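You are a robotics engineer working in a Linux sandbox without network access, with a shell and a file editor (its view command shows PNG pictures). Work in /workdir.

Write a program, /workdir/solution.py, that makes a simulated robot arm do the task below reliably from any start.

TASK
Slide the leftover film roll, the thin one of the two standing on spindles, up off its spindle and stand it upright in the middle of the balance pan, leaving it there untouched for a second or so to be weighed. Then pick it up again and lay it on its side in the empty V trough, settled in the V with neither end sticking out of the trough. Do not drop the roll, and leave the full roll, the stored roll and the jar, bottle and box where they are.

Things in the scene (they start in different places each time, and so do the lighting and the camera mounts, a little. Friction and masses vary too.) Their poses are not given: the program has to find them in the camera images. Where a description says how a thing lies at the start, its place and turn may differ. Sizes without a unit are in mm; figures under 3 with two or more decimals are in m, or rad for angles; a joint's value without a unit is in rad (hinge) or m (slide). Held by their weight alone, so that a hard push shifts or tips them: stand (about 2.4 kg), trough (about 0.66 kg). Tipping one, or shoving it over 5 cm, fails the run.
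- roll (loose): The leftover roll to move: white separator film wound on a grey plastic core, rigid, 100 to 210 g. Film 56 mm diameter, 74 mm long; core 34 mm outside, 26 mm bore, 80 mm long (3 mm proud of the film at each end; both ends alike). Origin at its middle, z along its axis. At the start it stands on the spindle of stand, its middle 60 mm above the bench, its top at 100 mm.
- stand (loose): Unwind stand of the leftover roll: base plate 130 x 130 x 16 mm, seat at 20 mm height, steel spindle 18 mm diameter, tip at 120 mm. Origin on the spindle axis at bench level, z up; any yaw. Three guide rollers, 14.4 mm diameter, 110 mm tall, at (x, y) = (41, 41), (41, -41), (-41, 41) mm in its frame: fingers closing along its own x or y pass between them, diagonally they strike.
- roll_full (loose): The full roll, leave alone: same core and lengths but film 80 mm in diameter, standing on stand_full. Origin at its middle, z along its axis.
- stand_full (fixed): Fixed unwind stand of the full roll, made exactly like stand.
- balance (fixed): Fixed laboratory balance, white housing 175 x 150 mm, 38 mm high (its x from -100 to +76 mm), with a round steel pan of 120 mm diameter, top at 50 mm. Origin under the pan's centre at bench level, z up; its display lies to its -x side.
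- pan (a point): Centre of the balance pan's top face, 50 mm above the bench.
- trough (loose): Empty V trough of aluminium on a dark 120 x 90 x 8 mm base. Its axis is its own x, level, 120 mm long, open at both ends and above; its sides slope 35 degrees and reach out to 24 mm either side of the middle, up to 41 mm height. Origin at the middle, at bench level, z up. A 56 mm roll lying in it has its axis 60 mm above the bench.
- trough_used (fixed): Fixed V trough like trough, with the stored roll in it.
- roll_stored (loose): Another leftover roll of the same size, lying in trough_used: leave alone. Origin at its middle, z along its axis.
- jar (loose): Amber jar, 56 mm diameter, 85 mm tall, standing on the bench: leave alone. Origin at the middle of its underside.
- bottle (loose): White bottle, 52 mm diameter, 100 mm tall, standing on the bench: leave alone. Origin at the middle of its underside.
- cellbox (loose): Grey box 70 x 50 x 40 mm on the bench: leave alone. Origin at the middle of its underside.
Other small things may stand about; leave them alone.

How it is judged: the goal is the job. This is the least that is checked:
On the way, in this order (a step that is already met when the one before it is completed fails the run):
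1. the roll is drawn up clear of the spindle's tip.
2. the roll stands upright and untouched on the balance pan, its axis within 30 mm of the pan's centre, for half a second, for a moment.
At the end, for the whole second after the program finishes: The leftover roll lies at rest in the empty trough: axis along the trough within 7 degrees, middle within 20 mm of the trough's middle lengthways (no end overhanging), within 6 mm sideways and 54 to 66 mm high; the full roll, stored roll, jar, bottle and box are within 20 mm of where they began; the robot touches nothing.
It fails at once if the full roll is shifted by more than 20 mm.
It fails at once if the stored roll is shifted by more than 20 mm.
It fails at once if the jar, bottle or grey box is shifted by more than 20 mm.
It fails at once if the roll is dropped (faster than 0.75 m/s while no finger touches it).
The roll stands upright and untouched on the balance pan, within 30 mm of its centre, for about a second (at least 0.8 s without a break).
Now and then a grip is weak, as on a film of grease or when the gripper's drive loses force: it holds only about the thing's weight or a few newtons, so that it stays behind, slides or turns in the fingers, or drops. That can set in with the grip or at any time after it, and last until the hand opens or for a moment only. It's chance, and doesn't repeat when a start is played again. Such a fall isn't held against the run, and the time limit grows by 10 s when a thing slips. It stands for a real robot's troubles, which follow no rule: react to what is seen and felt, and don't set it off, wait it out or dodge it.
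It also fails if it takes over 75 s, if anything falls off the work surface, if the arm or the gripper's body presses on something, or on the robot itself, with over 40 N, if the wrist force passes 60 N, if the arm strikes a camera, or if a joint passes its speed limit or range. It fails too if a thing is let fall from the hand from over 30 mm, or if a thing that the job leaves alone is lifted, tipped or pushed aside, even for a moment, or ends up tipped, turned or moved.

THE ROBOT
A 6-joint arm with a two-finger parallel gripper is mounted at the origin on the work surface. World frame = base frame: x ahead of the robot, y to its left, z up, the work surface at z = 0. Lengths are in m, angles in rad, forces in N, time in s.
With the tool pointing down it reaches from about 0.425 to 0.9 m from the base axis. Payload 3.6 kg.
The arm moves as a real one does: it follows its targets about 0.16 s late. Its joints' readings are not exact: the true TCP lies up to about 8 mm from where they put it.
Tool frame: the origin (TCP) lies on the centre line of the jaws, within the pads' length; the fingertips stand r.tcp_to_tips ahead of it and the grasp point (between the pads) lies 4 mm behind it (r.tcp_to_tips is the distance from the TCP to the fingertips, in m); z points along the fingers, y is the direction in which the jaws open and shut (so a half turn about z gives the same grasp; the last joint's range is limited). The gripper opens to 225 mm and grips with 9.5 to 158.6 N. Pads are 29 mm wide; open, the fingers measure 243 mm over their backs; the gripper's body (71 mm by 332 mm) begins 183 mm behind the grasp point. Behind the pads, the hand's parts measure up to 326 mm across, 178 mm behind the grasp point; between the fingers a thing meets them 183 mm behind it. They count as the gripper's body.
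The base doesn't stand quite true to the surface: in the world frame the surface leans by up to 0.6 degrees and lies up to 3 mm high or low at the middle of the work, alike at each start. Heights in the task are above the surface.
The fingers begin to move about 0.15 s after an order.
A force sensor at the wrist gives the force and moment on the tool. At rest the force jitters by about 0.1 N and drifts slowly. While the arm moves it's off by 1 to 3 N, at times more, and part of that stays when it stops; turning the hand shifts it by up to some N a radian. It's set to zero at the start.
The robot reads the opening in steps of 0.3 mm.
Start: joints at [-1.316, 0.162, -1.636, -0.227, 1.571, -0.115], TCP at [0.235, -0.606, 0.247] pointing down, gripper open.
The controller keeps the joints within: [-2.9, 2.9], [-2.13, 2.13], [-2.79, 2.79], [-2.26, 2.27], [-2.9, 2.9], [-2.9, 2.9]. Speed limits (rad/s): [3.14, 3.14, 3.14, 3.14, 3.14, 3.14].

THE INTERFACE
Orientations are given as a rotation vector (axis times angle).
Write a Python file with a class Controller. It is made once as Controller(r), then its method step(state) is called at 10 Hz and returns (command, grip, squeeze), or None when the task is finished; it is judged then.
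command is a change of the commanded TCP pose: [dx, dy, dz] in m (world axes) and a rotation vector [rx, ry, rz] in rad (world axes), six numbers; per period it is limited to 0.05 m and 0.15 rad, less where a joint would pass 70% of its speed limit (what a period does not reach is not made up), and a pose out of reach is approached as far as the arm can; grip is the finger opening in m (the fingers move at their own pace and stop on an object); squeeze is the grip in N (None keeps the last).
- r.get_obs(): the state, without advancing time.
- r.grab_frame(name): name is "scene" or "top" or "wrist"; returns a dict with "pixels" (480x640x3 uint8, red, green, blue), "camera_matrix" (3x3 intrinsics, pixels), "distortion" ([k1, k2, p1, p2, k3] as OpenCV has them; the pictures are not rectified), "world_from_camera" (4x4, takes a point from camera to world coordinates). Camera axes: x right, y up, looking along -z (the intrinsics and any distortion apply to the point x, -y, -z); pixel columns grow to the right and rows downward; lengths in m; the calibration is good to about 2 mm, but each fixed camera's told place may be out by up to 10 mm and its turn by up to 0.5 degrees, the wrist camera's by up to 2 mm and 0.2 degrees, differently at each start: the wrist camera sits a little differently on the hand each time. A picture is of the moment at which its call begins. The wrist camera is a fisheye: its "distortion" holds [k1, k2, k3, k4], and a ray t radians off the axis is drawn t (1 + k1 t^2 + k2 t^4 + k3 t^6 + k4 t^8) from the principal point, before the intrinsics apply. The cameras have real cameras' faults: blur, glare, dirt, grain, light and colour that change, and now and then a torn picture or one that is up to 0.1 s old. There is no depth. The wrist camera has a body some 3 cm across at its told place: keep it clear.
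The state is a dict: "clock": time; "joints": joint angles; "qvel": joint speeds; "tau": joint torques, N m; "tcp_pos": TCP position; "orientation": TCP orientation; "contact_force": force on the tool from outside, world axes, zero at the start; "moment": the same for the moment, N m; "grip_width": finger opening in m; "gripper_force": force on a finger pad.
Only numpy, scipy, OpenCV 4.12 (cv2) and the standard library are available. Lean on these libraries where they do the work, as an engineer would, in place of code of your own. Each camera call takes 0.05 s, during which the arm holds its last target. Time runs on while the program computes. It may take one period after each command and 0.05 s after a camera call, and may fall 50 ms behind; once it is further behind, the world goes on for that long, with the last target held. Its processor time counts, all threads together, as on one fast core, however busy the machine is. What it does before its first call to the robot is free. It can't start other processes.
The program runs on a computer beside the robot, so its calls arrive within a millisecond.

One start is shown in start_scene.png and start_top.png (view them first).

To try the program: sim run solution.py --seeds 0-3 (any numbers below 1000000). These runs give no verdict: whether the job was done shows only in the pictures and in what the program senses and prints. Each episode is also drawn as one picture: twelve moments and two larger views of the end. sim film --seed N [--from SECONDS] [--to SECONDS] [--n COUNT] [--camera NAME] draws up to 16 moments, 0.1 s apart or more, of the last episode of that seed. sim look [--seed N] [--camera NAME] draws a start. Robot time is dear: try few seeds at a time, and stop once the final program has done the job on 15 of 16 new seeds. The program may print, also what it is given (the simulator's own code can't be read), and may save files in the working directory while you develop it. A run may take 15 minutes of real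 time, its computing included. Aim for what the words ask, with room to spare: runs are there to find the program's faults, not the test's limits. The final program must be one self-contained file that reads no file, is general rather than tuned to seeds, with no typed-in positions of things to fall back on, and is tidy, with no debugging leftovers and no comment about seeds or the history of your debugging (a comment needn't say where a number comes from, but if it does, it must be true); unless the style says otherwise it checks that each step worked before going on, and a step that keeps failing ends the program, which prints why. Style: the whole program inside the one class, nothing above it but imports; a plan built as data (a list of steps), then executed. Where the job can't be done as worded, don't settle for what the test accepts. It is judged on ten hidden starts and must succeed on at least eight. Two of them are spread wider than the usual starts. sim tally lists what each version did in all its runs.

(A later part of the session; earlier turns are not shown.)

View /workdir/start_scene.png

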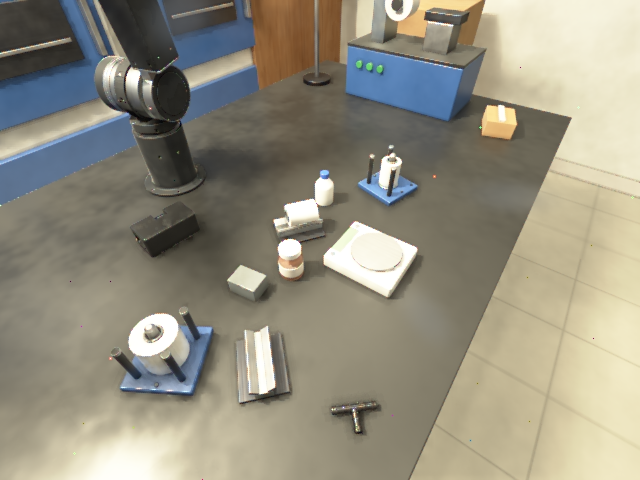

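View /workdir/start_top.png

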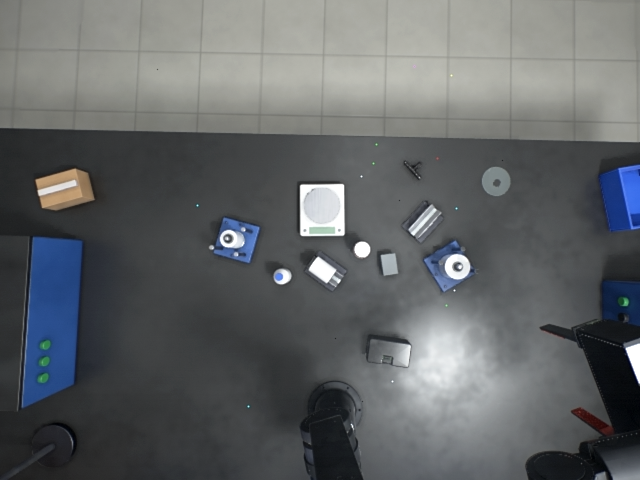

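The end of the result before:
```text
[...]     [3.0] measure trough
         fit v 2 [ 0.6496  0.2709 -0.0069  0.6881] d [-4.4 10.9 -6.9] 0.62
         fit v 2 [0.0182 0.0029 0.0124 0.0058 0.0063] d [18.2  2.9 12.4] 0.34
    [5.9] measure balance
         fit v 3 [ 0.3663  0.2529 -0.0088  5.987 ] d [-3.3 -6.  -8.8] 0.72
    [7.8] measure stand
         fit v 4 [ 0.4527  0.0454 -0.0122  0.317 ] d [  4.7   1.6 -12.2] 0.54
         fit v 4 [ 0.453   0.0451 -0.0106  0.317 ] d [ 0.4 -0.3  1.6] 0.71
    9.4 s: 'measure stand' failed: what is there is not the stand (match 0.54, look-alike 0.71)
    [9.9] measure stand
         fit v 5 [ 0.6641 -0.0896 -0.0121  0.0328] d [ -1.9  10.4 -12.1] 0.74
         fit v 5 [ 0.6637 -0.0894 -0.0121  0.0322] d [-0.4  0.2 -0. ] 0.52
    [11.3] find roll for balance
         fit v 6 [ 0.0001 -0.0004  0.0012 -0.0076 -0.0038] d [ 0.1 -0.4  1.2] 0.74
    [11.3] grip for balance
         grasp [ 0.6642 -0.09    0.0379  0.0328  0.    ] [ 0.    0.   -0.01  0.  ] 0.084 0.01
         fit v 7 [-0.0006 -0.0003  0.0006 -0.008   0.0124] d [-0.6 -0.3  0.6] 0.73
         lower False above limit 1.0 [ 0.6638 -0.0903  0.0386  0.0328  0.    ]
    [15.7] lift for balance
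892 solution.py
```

```bash
cd /workdir; tail -4 runs.log; sim run solution.py --seeds 1000-1003
```

```text
         fit v 15 [ 0.0017  0.0013 -0.0041 -0.0003  0.012 ] d [ 1.7  1.3 -4.1] 0.69
    Done: the roll was weighed and lies in the trough.
seed 22 drawn, picture: /workdir/pics/film_21_22.png
1 run
seed 1000: ran (38.51 s, 1.96 s of it while the program computed)
  peaks (forces smoothed over 0.04 s; joint_speed as a share of its limit): {'wrist_N': 25.91, 'joint_speed': 0.54}
  printed:
    Done: the roll was weighed and lies in the trough.
seed 1001: ran (42.14 s, 1.79 s of it while the program computed)
  peaks (forces smoothed over 0.04 s; joint_speed as a share of its limit): {'wrist_N': 9.18, 'joint_speed': 0.41}
  printed:
    Done: the roll was weighed and lies in the trough.
seed 1002: ran (39.02 s, 2.77 s of it while the program computed)
  peaks (forces smoothed over 0.04 s; joint_speed as a share of its limit): {'wrist_N': 12.75, 'joint_speed': 0.37}
  printed:
    Done: the roll was weighed and lies in the trough.
seed 1003: ran (37.72 s, 1.77 s of it while the program computed)
  peaks (forces smoothed over 0.04 s; joint_speed as a share of its limit): {'wrist_N': 14.05, 'joint_speed': 0.48}
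  printed:
    Done: the roll was weighed and lies in the trough.
seed 1000 drawn, picture: /workdir/pics/film_25_1000.png
seed 1001 drawn, picture: /workdir/pics/film_25_1001.png
seed 1002 drawn, picture: /workdir/pics/film_25_1002.png
seed 1003 drawn, picture: /workdir/pics/film_25_1003.png
4 run
```

View /workdir/pics/film_25_1000.png

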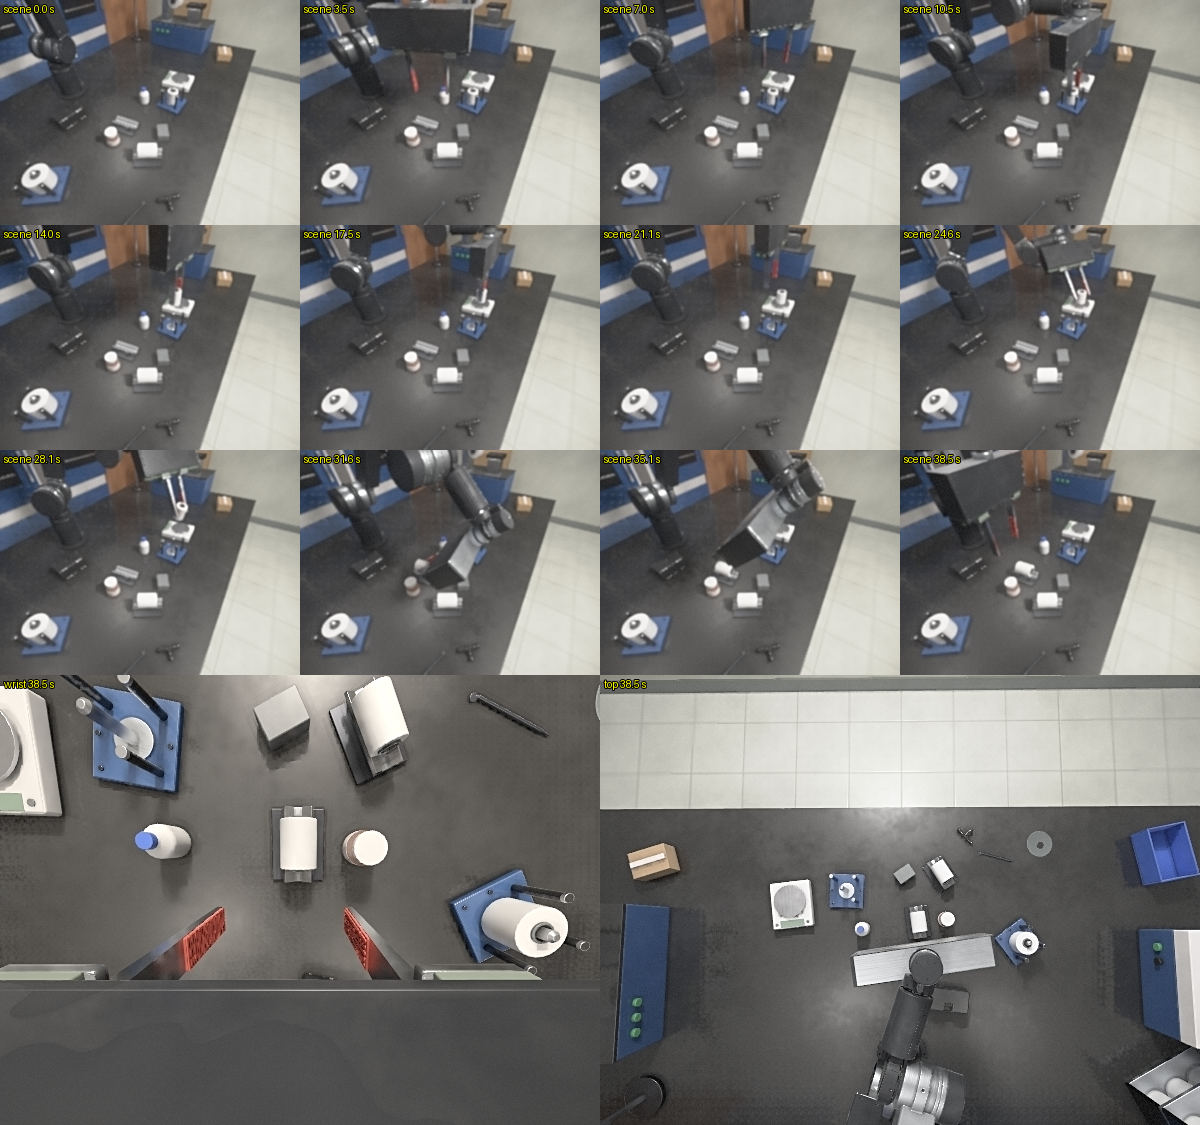

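```bash
cd /workdir; sim run solution.py --seeds 1004-1009 | grep -v -e printed -e drawn
```

```text
seed 1004: ran (44.53 s, 2.67 s of it while the program computed)
  peaks (forces smoothed over 0.04 s; joint_speed as a share of its limit): {'wrist_N': 28.73, 'joint_speed': 0.33}
    Done: the roll was weighed and lies in the trough.
seed 1005: ran (57.81 s, 3.26 s of it while the program computed)
  peaks (forces smoothed over 0.04 s; joint_speed as a share of its limit): {'wrist_N': 15.93, 'joint_speed': 0.46}
    26.9 s: 'lift for trough' failed: the roll slipped out of the fingers
    34.8 s: 'lift for trough' failed: the roll slipped out of the fingers
    Done: the roll was weighed and lies in the trough.
seed 1006: ran (39.71 s, 1.96 s of it while the program computed)
  peaks (forces smoothed over 0.04 s; joint_speed as a share of its limit): {'wrist_N': 11.75, 'joint_speed': 0.43}
    Done: the roll was weighed and lies in the trough.
seed 1007: ran (36.79 s, 1.84 s of it while the program computed)
  peaks (forces smoothed over 0.04 s; joint_speed as a share of its limit): {'wrist_N': 14.97, 'joint_speed': 0.4}
    Done: the roll was weighed and lies in the trough.
seed 1008: ran (42.86 s, 1.91 s of it while the program computed)
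  peaks (forces smoothed over 0.04 s; joint_speed as a share of its limit): {'wrist_N': 17.05, 'joint_speed': 0.4}
    Done: the roll was weighed and lies in the trough.
seed 1009: ran (39.48 s, 1.73 s of it while the program computed)
  peaks (forces smoothed over 0.04 s; joint_speed as a share of its limit): {'wrist_N': 17.53, 'joint_speed': 0.56}
    Done: the roll was weighed and lies in the trough.
6 run
```

```bash
cd /workdir; a=$(sim film --seed 1005 --from 25.6 --to 27.4 --n 8 --camera wrist | grep -o '/workdir.*png'); b=$(sim film --seed 1005 --from 33.3 --to 35.3 --n 8 --camera wrist | grep -o '/workdir.*png'); c=$(sim film --seed 1005 --from 40 --to 47 --n 8 --camera wrist | grep -o '/workdir.*png'); python3 -c "
import cv2,numpy as np
cv2.imwrite('m.png',np.vstack([cv2.imread(f) for f in '$a $b $c'.split()]))"
```

View /workdir/m.png

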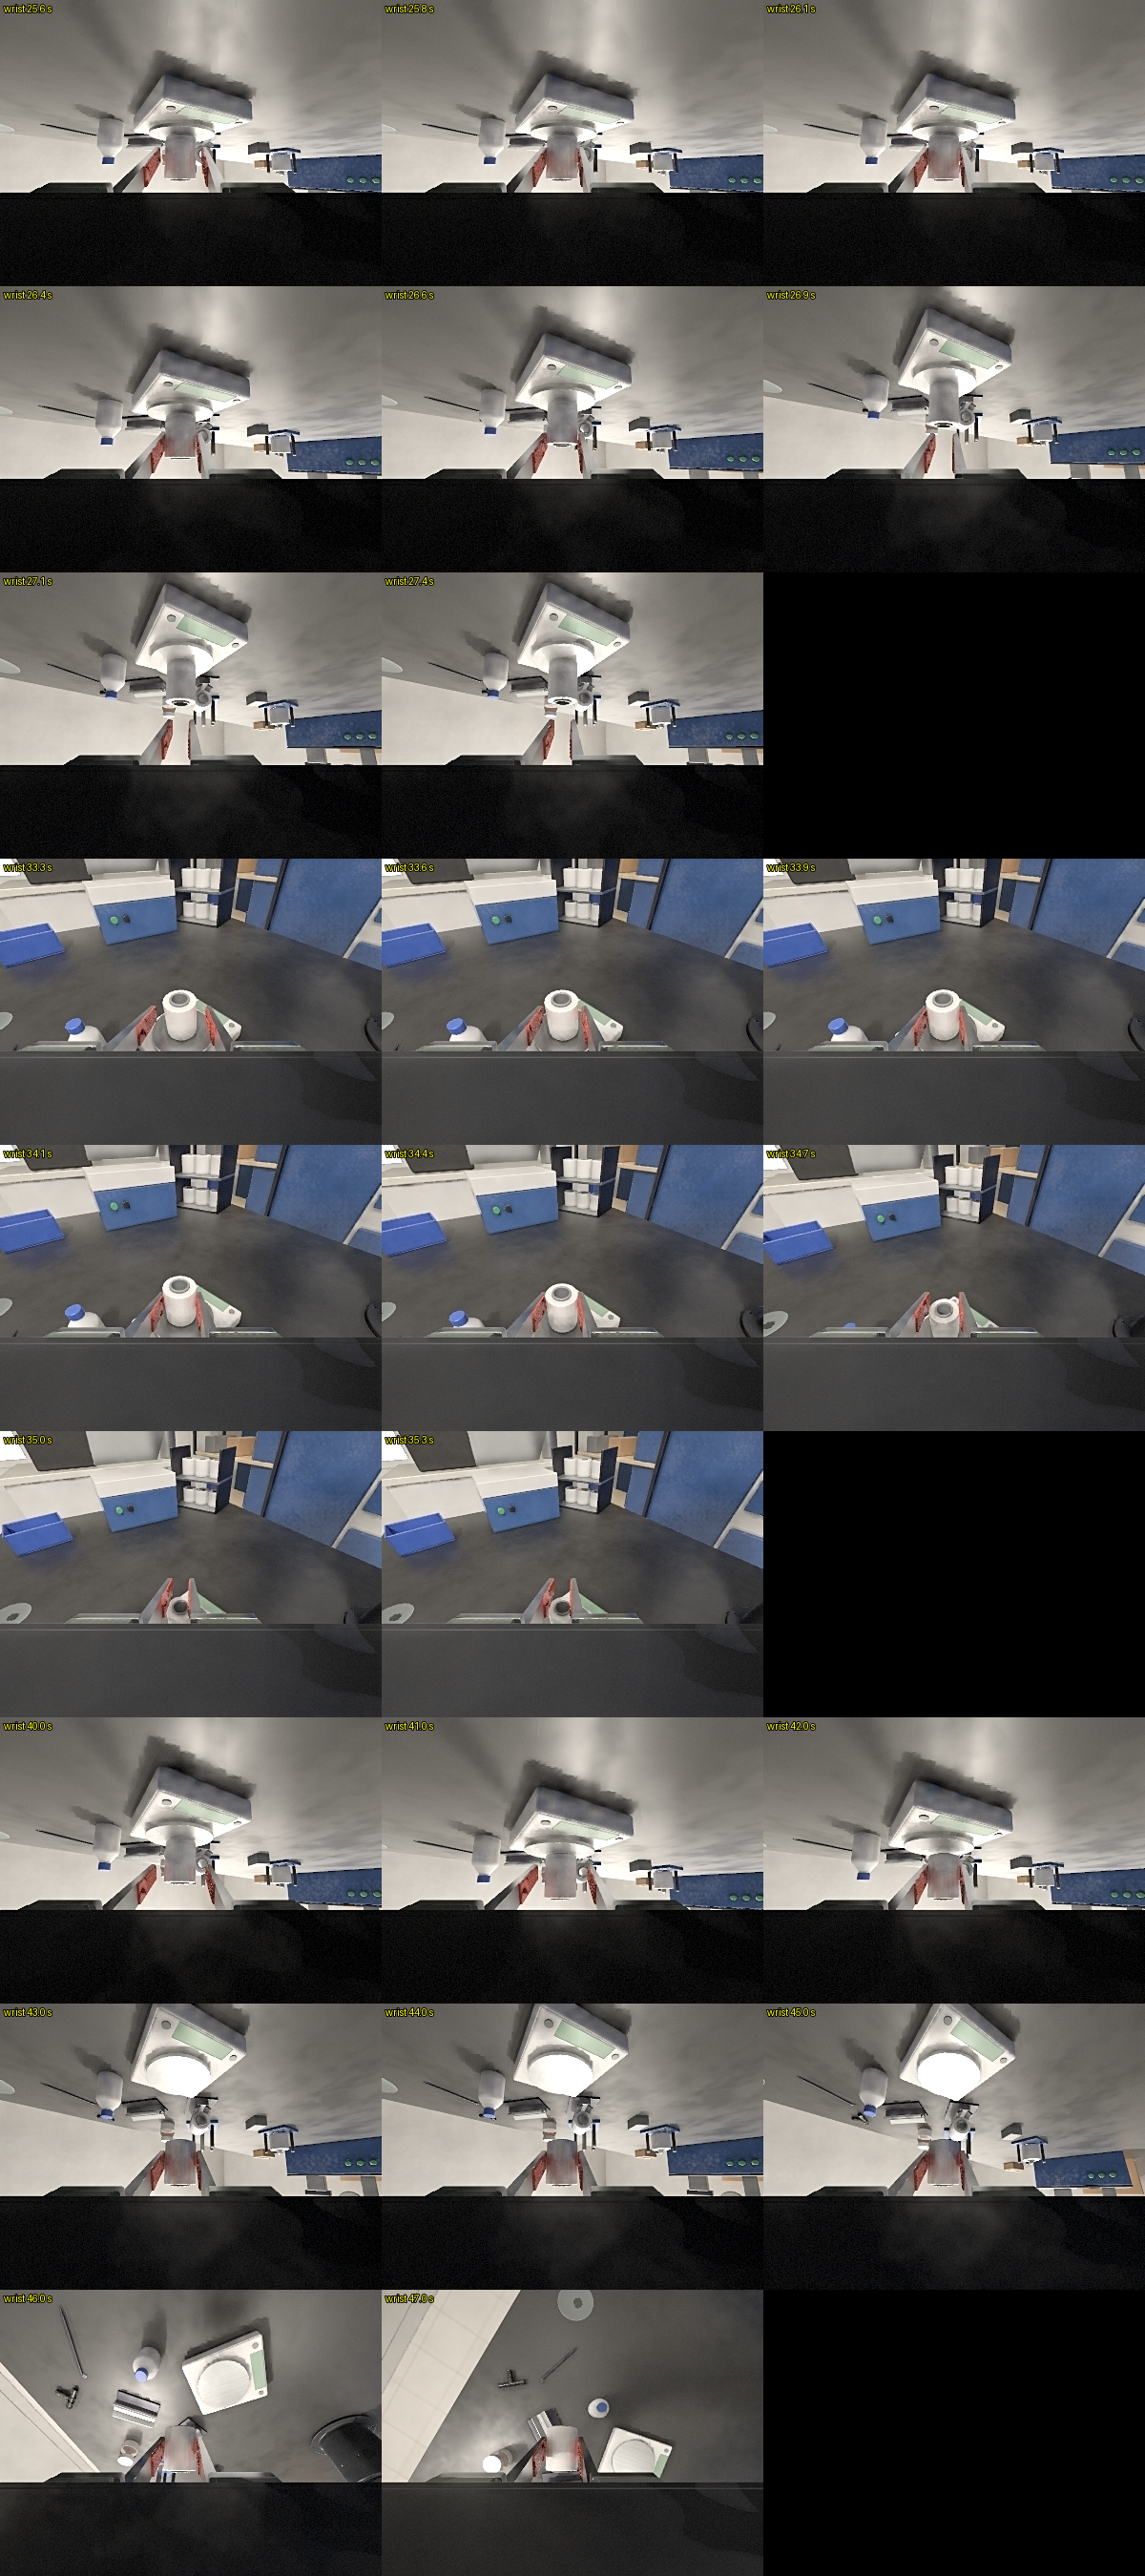

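```bash
cd /workdir; sim run solution.py --seeds 1010-1015 | grep -v -e printed -e drawn; python3 -c "
import cv2,numpy as np,glob
I=[]
for s in range(1000,1016):
    f=[g for g in glob.glob(f'pics/film_*_{s}.png') if cv2.imread(g).shape[0]==1125][0]
    a=cv2.imread(f)[675:1015,70:530].copy();cv2.putText(a,str(s),(5,20),0,.6,(0,255,255),2);I.append(a)
cv2.imwrite('m.png',np.vstack([np.hstack(I[i:i+4]) for i in range(0,16,4)]))"; sim tally | tail -15
```

View /workdir/m.png

```text
seed 1010: ran (42.04 s, 1.79 s of it while the program computed)
  peaks (forces smoothed over 0.04 s; joint_speed as a share of its limit): {'wrist_N': 8.47, 'joint_speed': 0.4}
    Done: the roll was weighed and lies in the trough.
seed 1011: ran (36.68 s, 1.83 s of it while the program computed)
  peaks (forces smoothed over 0.04 s; joint_speed as a share of its limit): {'wrist_N': 12.79, 'joint_speed': 0.55}
    Done: the roll was weighed and lies in the trough.
seed 1012: ran (41.02 s, 1.87 s of it while the program computed)
  peaks (forces smoothed over 0.04 s; joint_speed as a share of its limit): {'wrist_N': 12.73, 'joint_speed': 0.5}
    Done: the roll was weighed and lies in the trough.
seed 1013: ran (42.64 s, 3.49 s of it while the program computed)
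  peaks (forces smoothed over 0.04 s; joint_speed as a share of its limit): {'wrist_N': 23.2, 'joint_speed': 0.35}
    Done: the roll was weighed and lies in the trough.
seed 1014: ran (41.28 s, 2.03 s of it while the program computed)
  peaks (forces smoothed over 0.04 s; joint_speed as a share of its limit): {'wrist_N': 7.07, 'joint_speed': 0.38}
    Done: the roll was weighed and lies in the trough.
seed 1015: ran (42.74 s, 1.89 s of it while the program computed)
  peaks (forces smoothed over 0.04 s; joint_speed as a share of its limit): {'wrist_N': 12.59, 'joint_speed': 0.36}
    Done: the roll was weighed and lies in the trough.
6 run
version 1, explore.py: 1 runs, on seeds 1; peak wrist force 6 N, highest fall 0 mm, largest shift of a thing to be left alone 0 mm
version 2, dev.py: 1 runs, on seeds 1; peak wrist force 7 N, highest fall 0 mm, largest shift of a thing to be left alone 0 mm
version 3, dev.py: 4 runs, on seeds 2-5; peak wrist force 30 N, highest fall 4 mm, largest shift of a thing to be left alone 0 mm
version 4, dev.py: 6 runs, on seeds 6-11; peak wrist force 11 N, highest fall 0 mm, largest shift of a thing to be left alone 0 mm
version 5, dev.py: 1 runs, on seeds 12; peak wrist force 42 N, highest fall 2 mm, largest shift of a thing to be left alone 0 mm
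version 6, dev.py: 1 runs, on seeds 13; peak wrist force 7 N, highest fall 61 mm, largest shift of a thing to be left alone 16 mm
version 7, dev.py: 3 runs, on seeds 13-15; peak wrist force 21 N, highest fall 98 mm, largest shift of a thing to be left alone 8 mm
version 8, dev.py: 1 runs, on seeds 16; peak wrist force 21 N, highest fall 0 mm, largest shift of a thing to be left alone 0 mm
version 9, dev.py: 2 runs, on seeds 17-18; peak wrist force 13 N, highest fall 114 mm, largest shift of a thing to be left alone 3 mm
version 10, dev.py: 1 runs, on seeds 22; peak wrist force 14 N, highest fall 0 mm, largest shift of a thing to be left alone 0 mm
version 11, solution.py as it stands: 16 runs, on seeds 1000-1015; peak wrist force 29 N, highest fall 0 mm, largest shift of a thing to be left alone 0 mm
```

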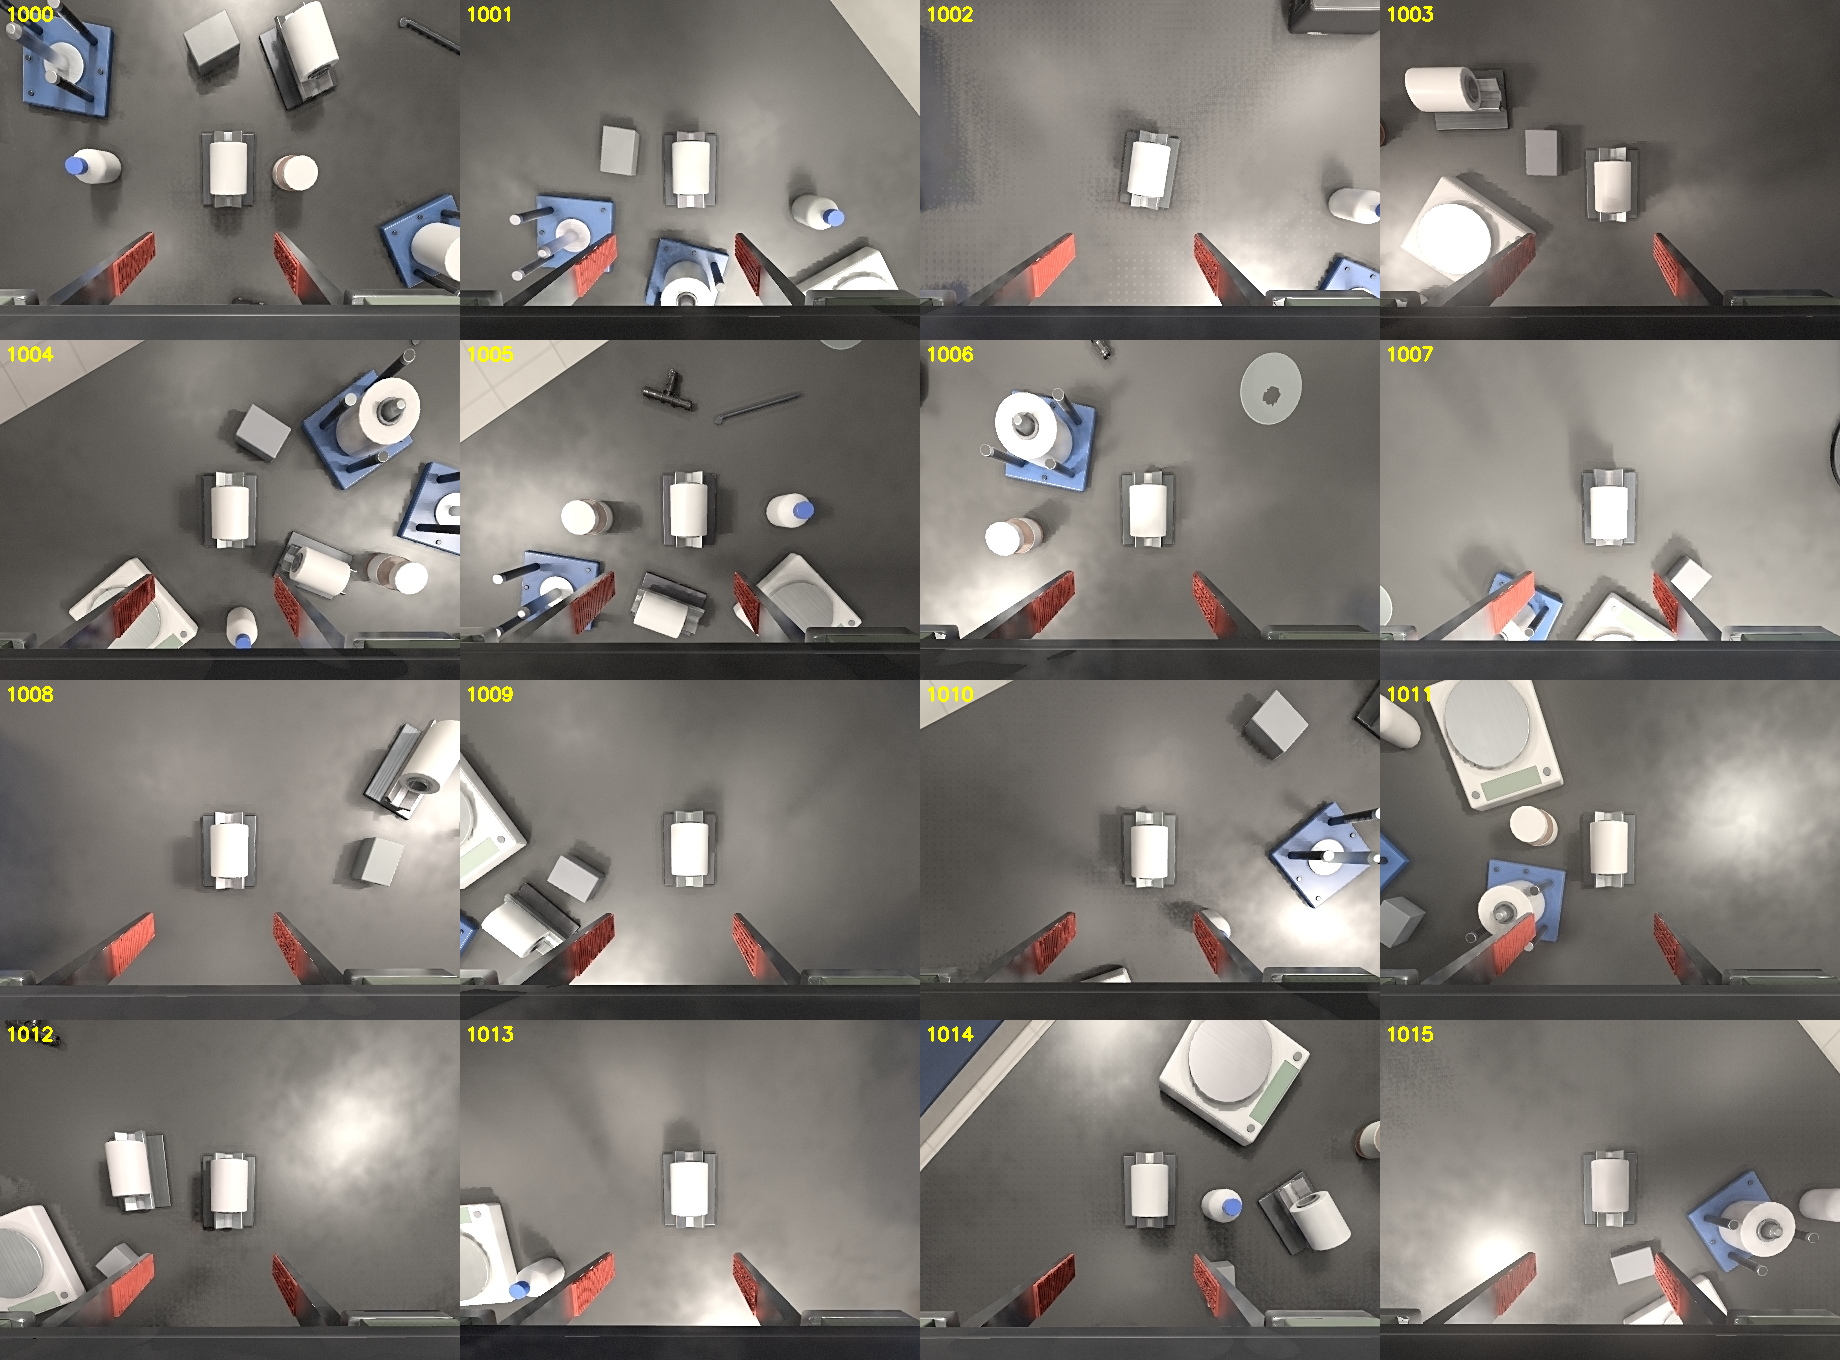

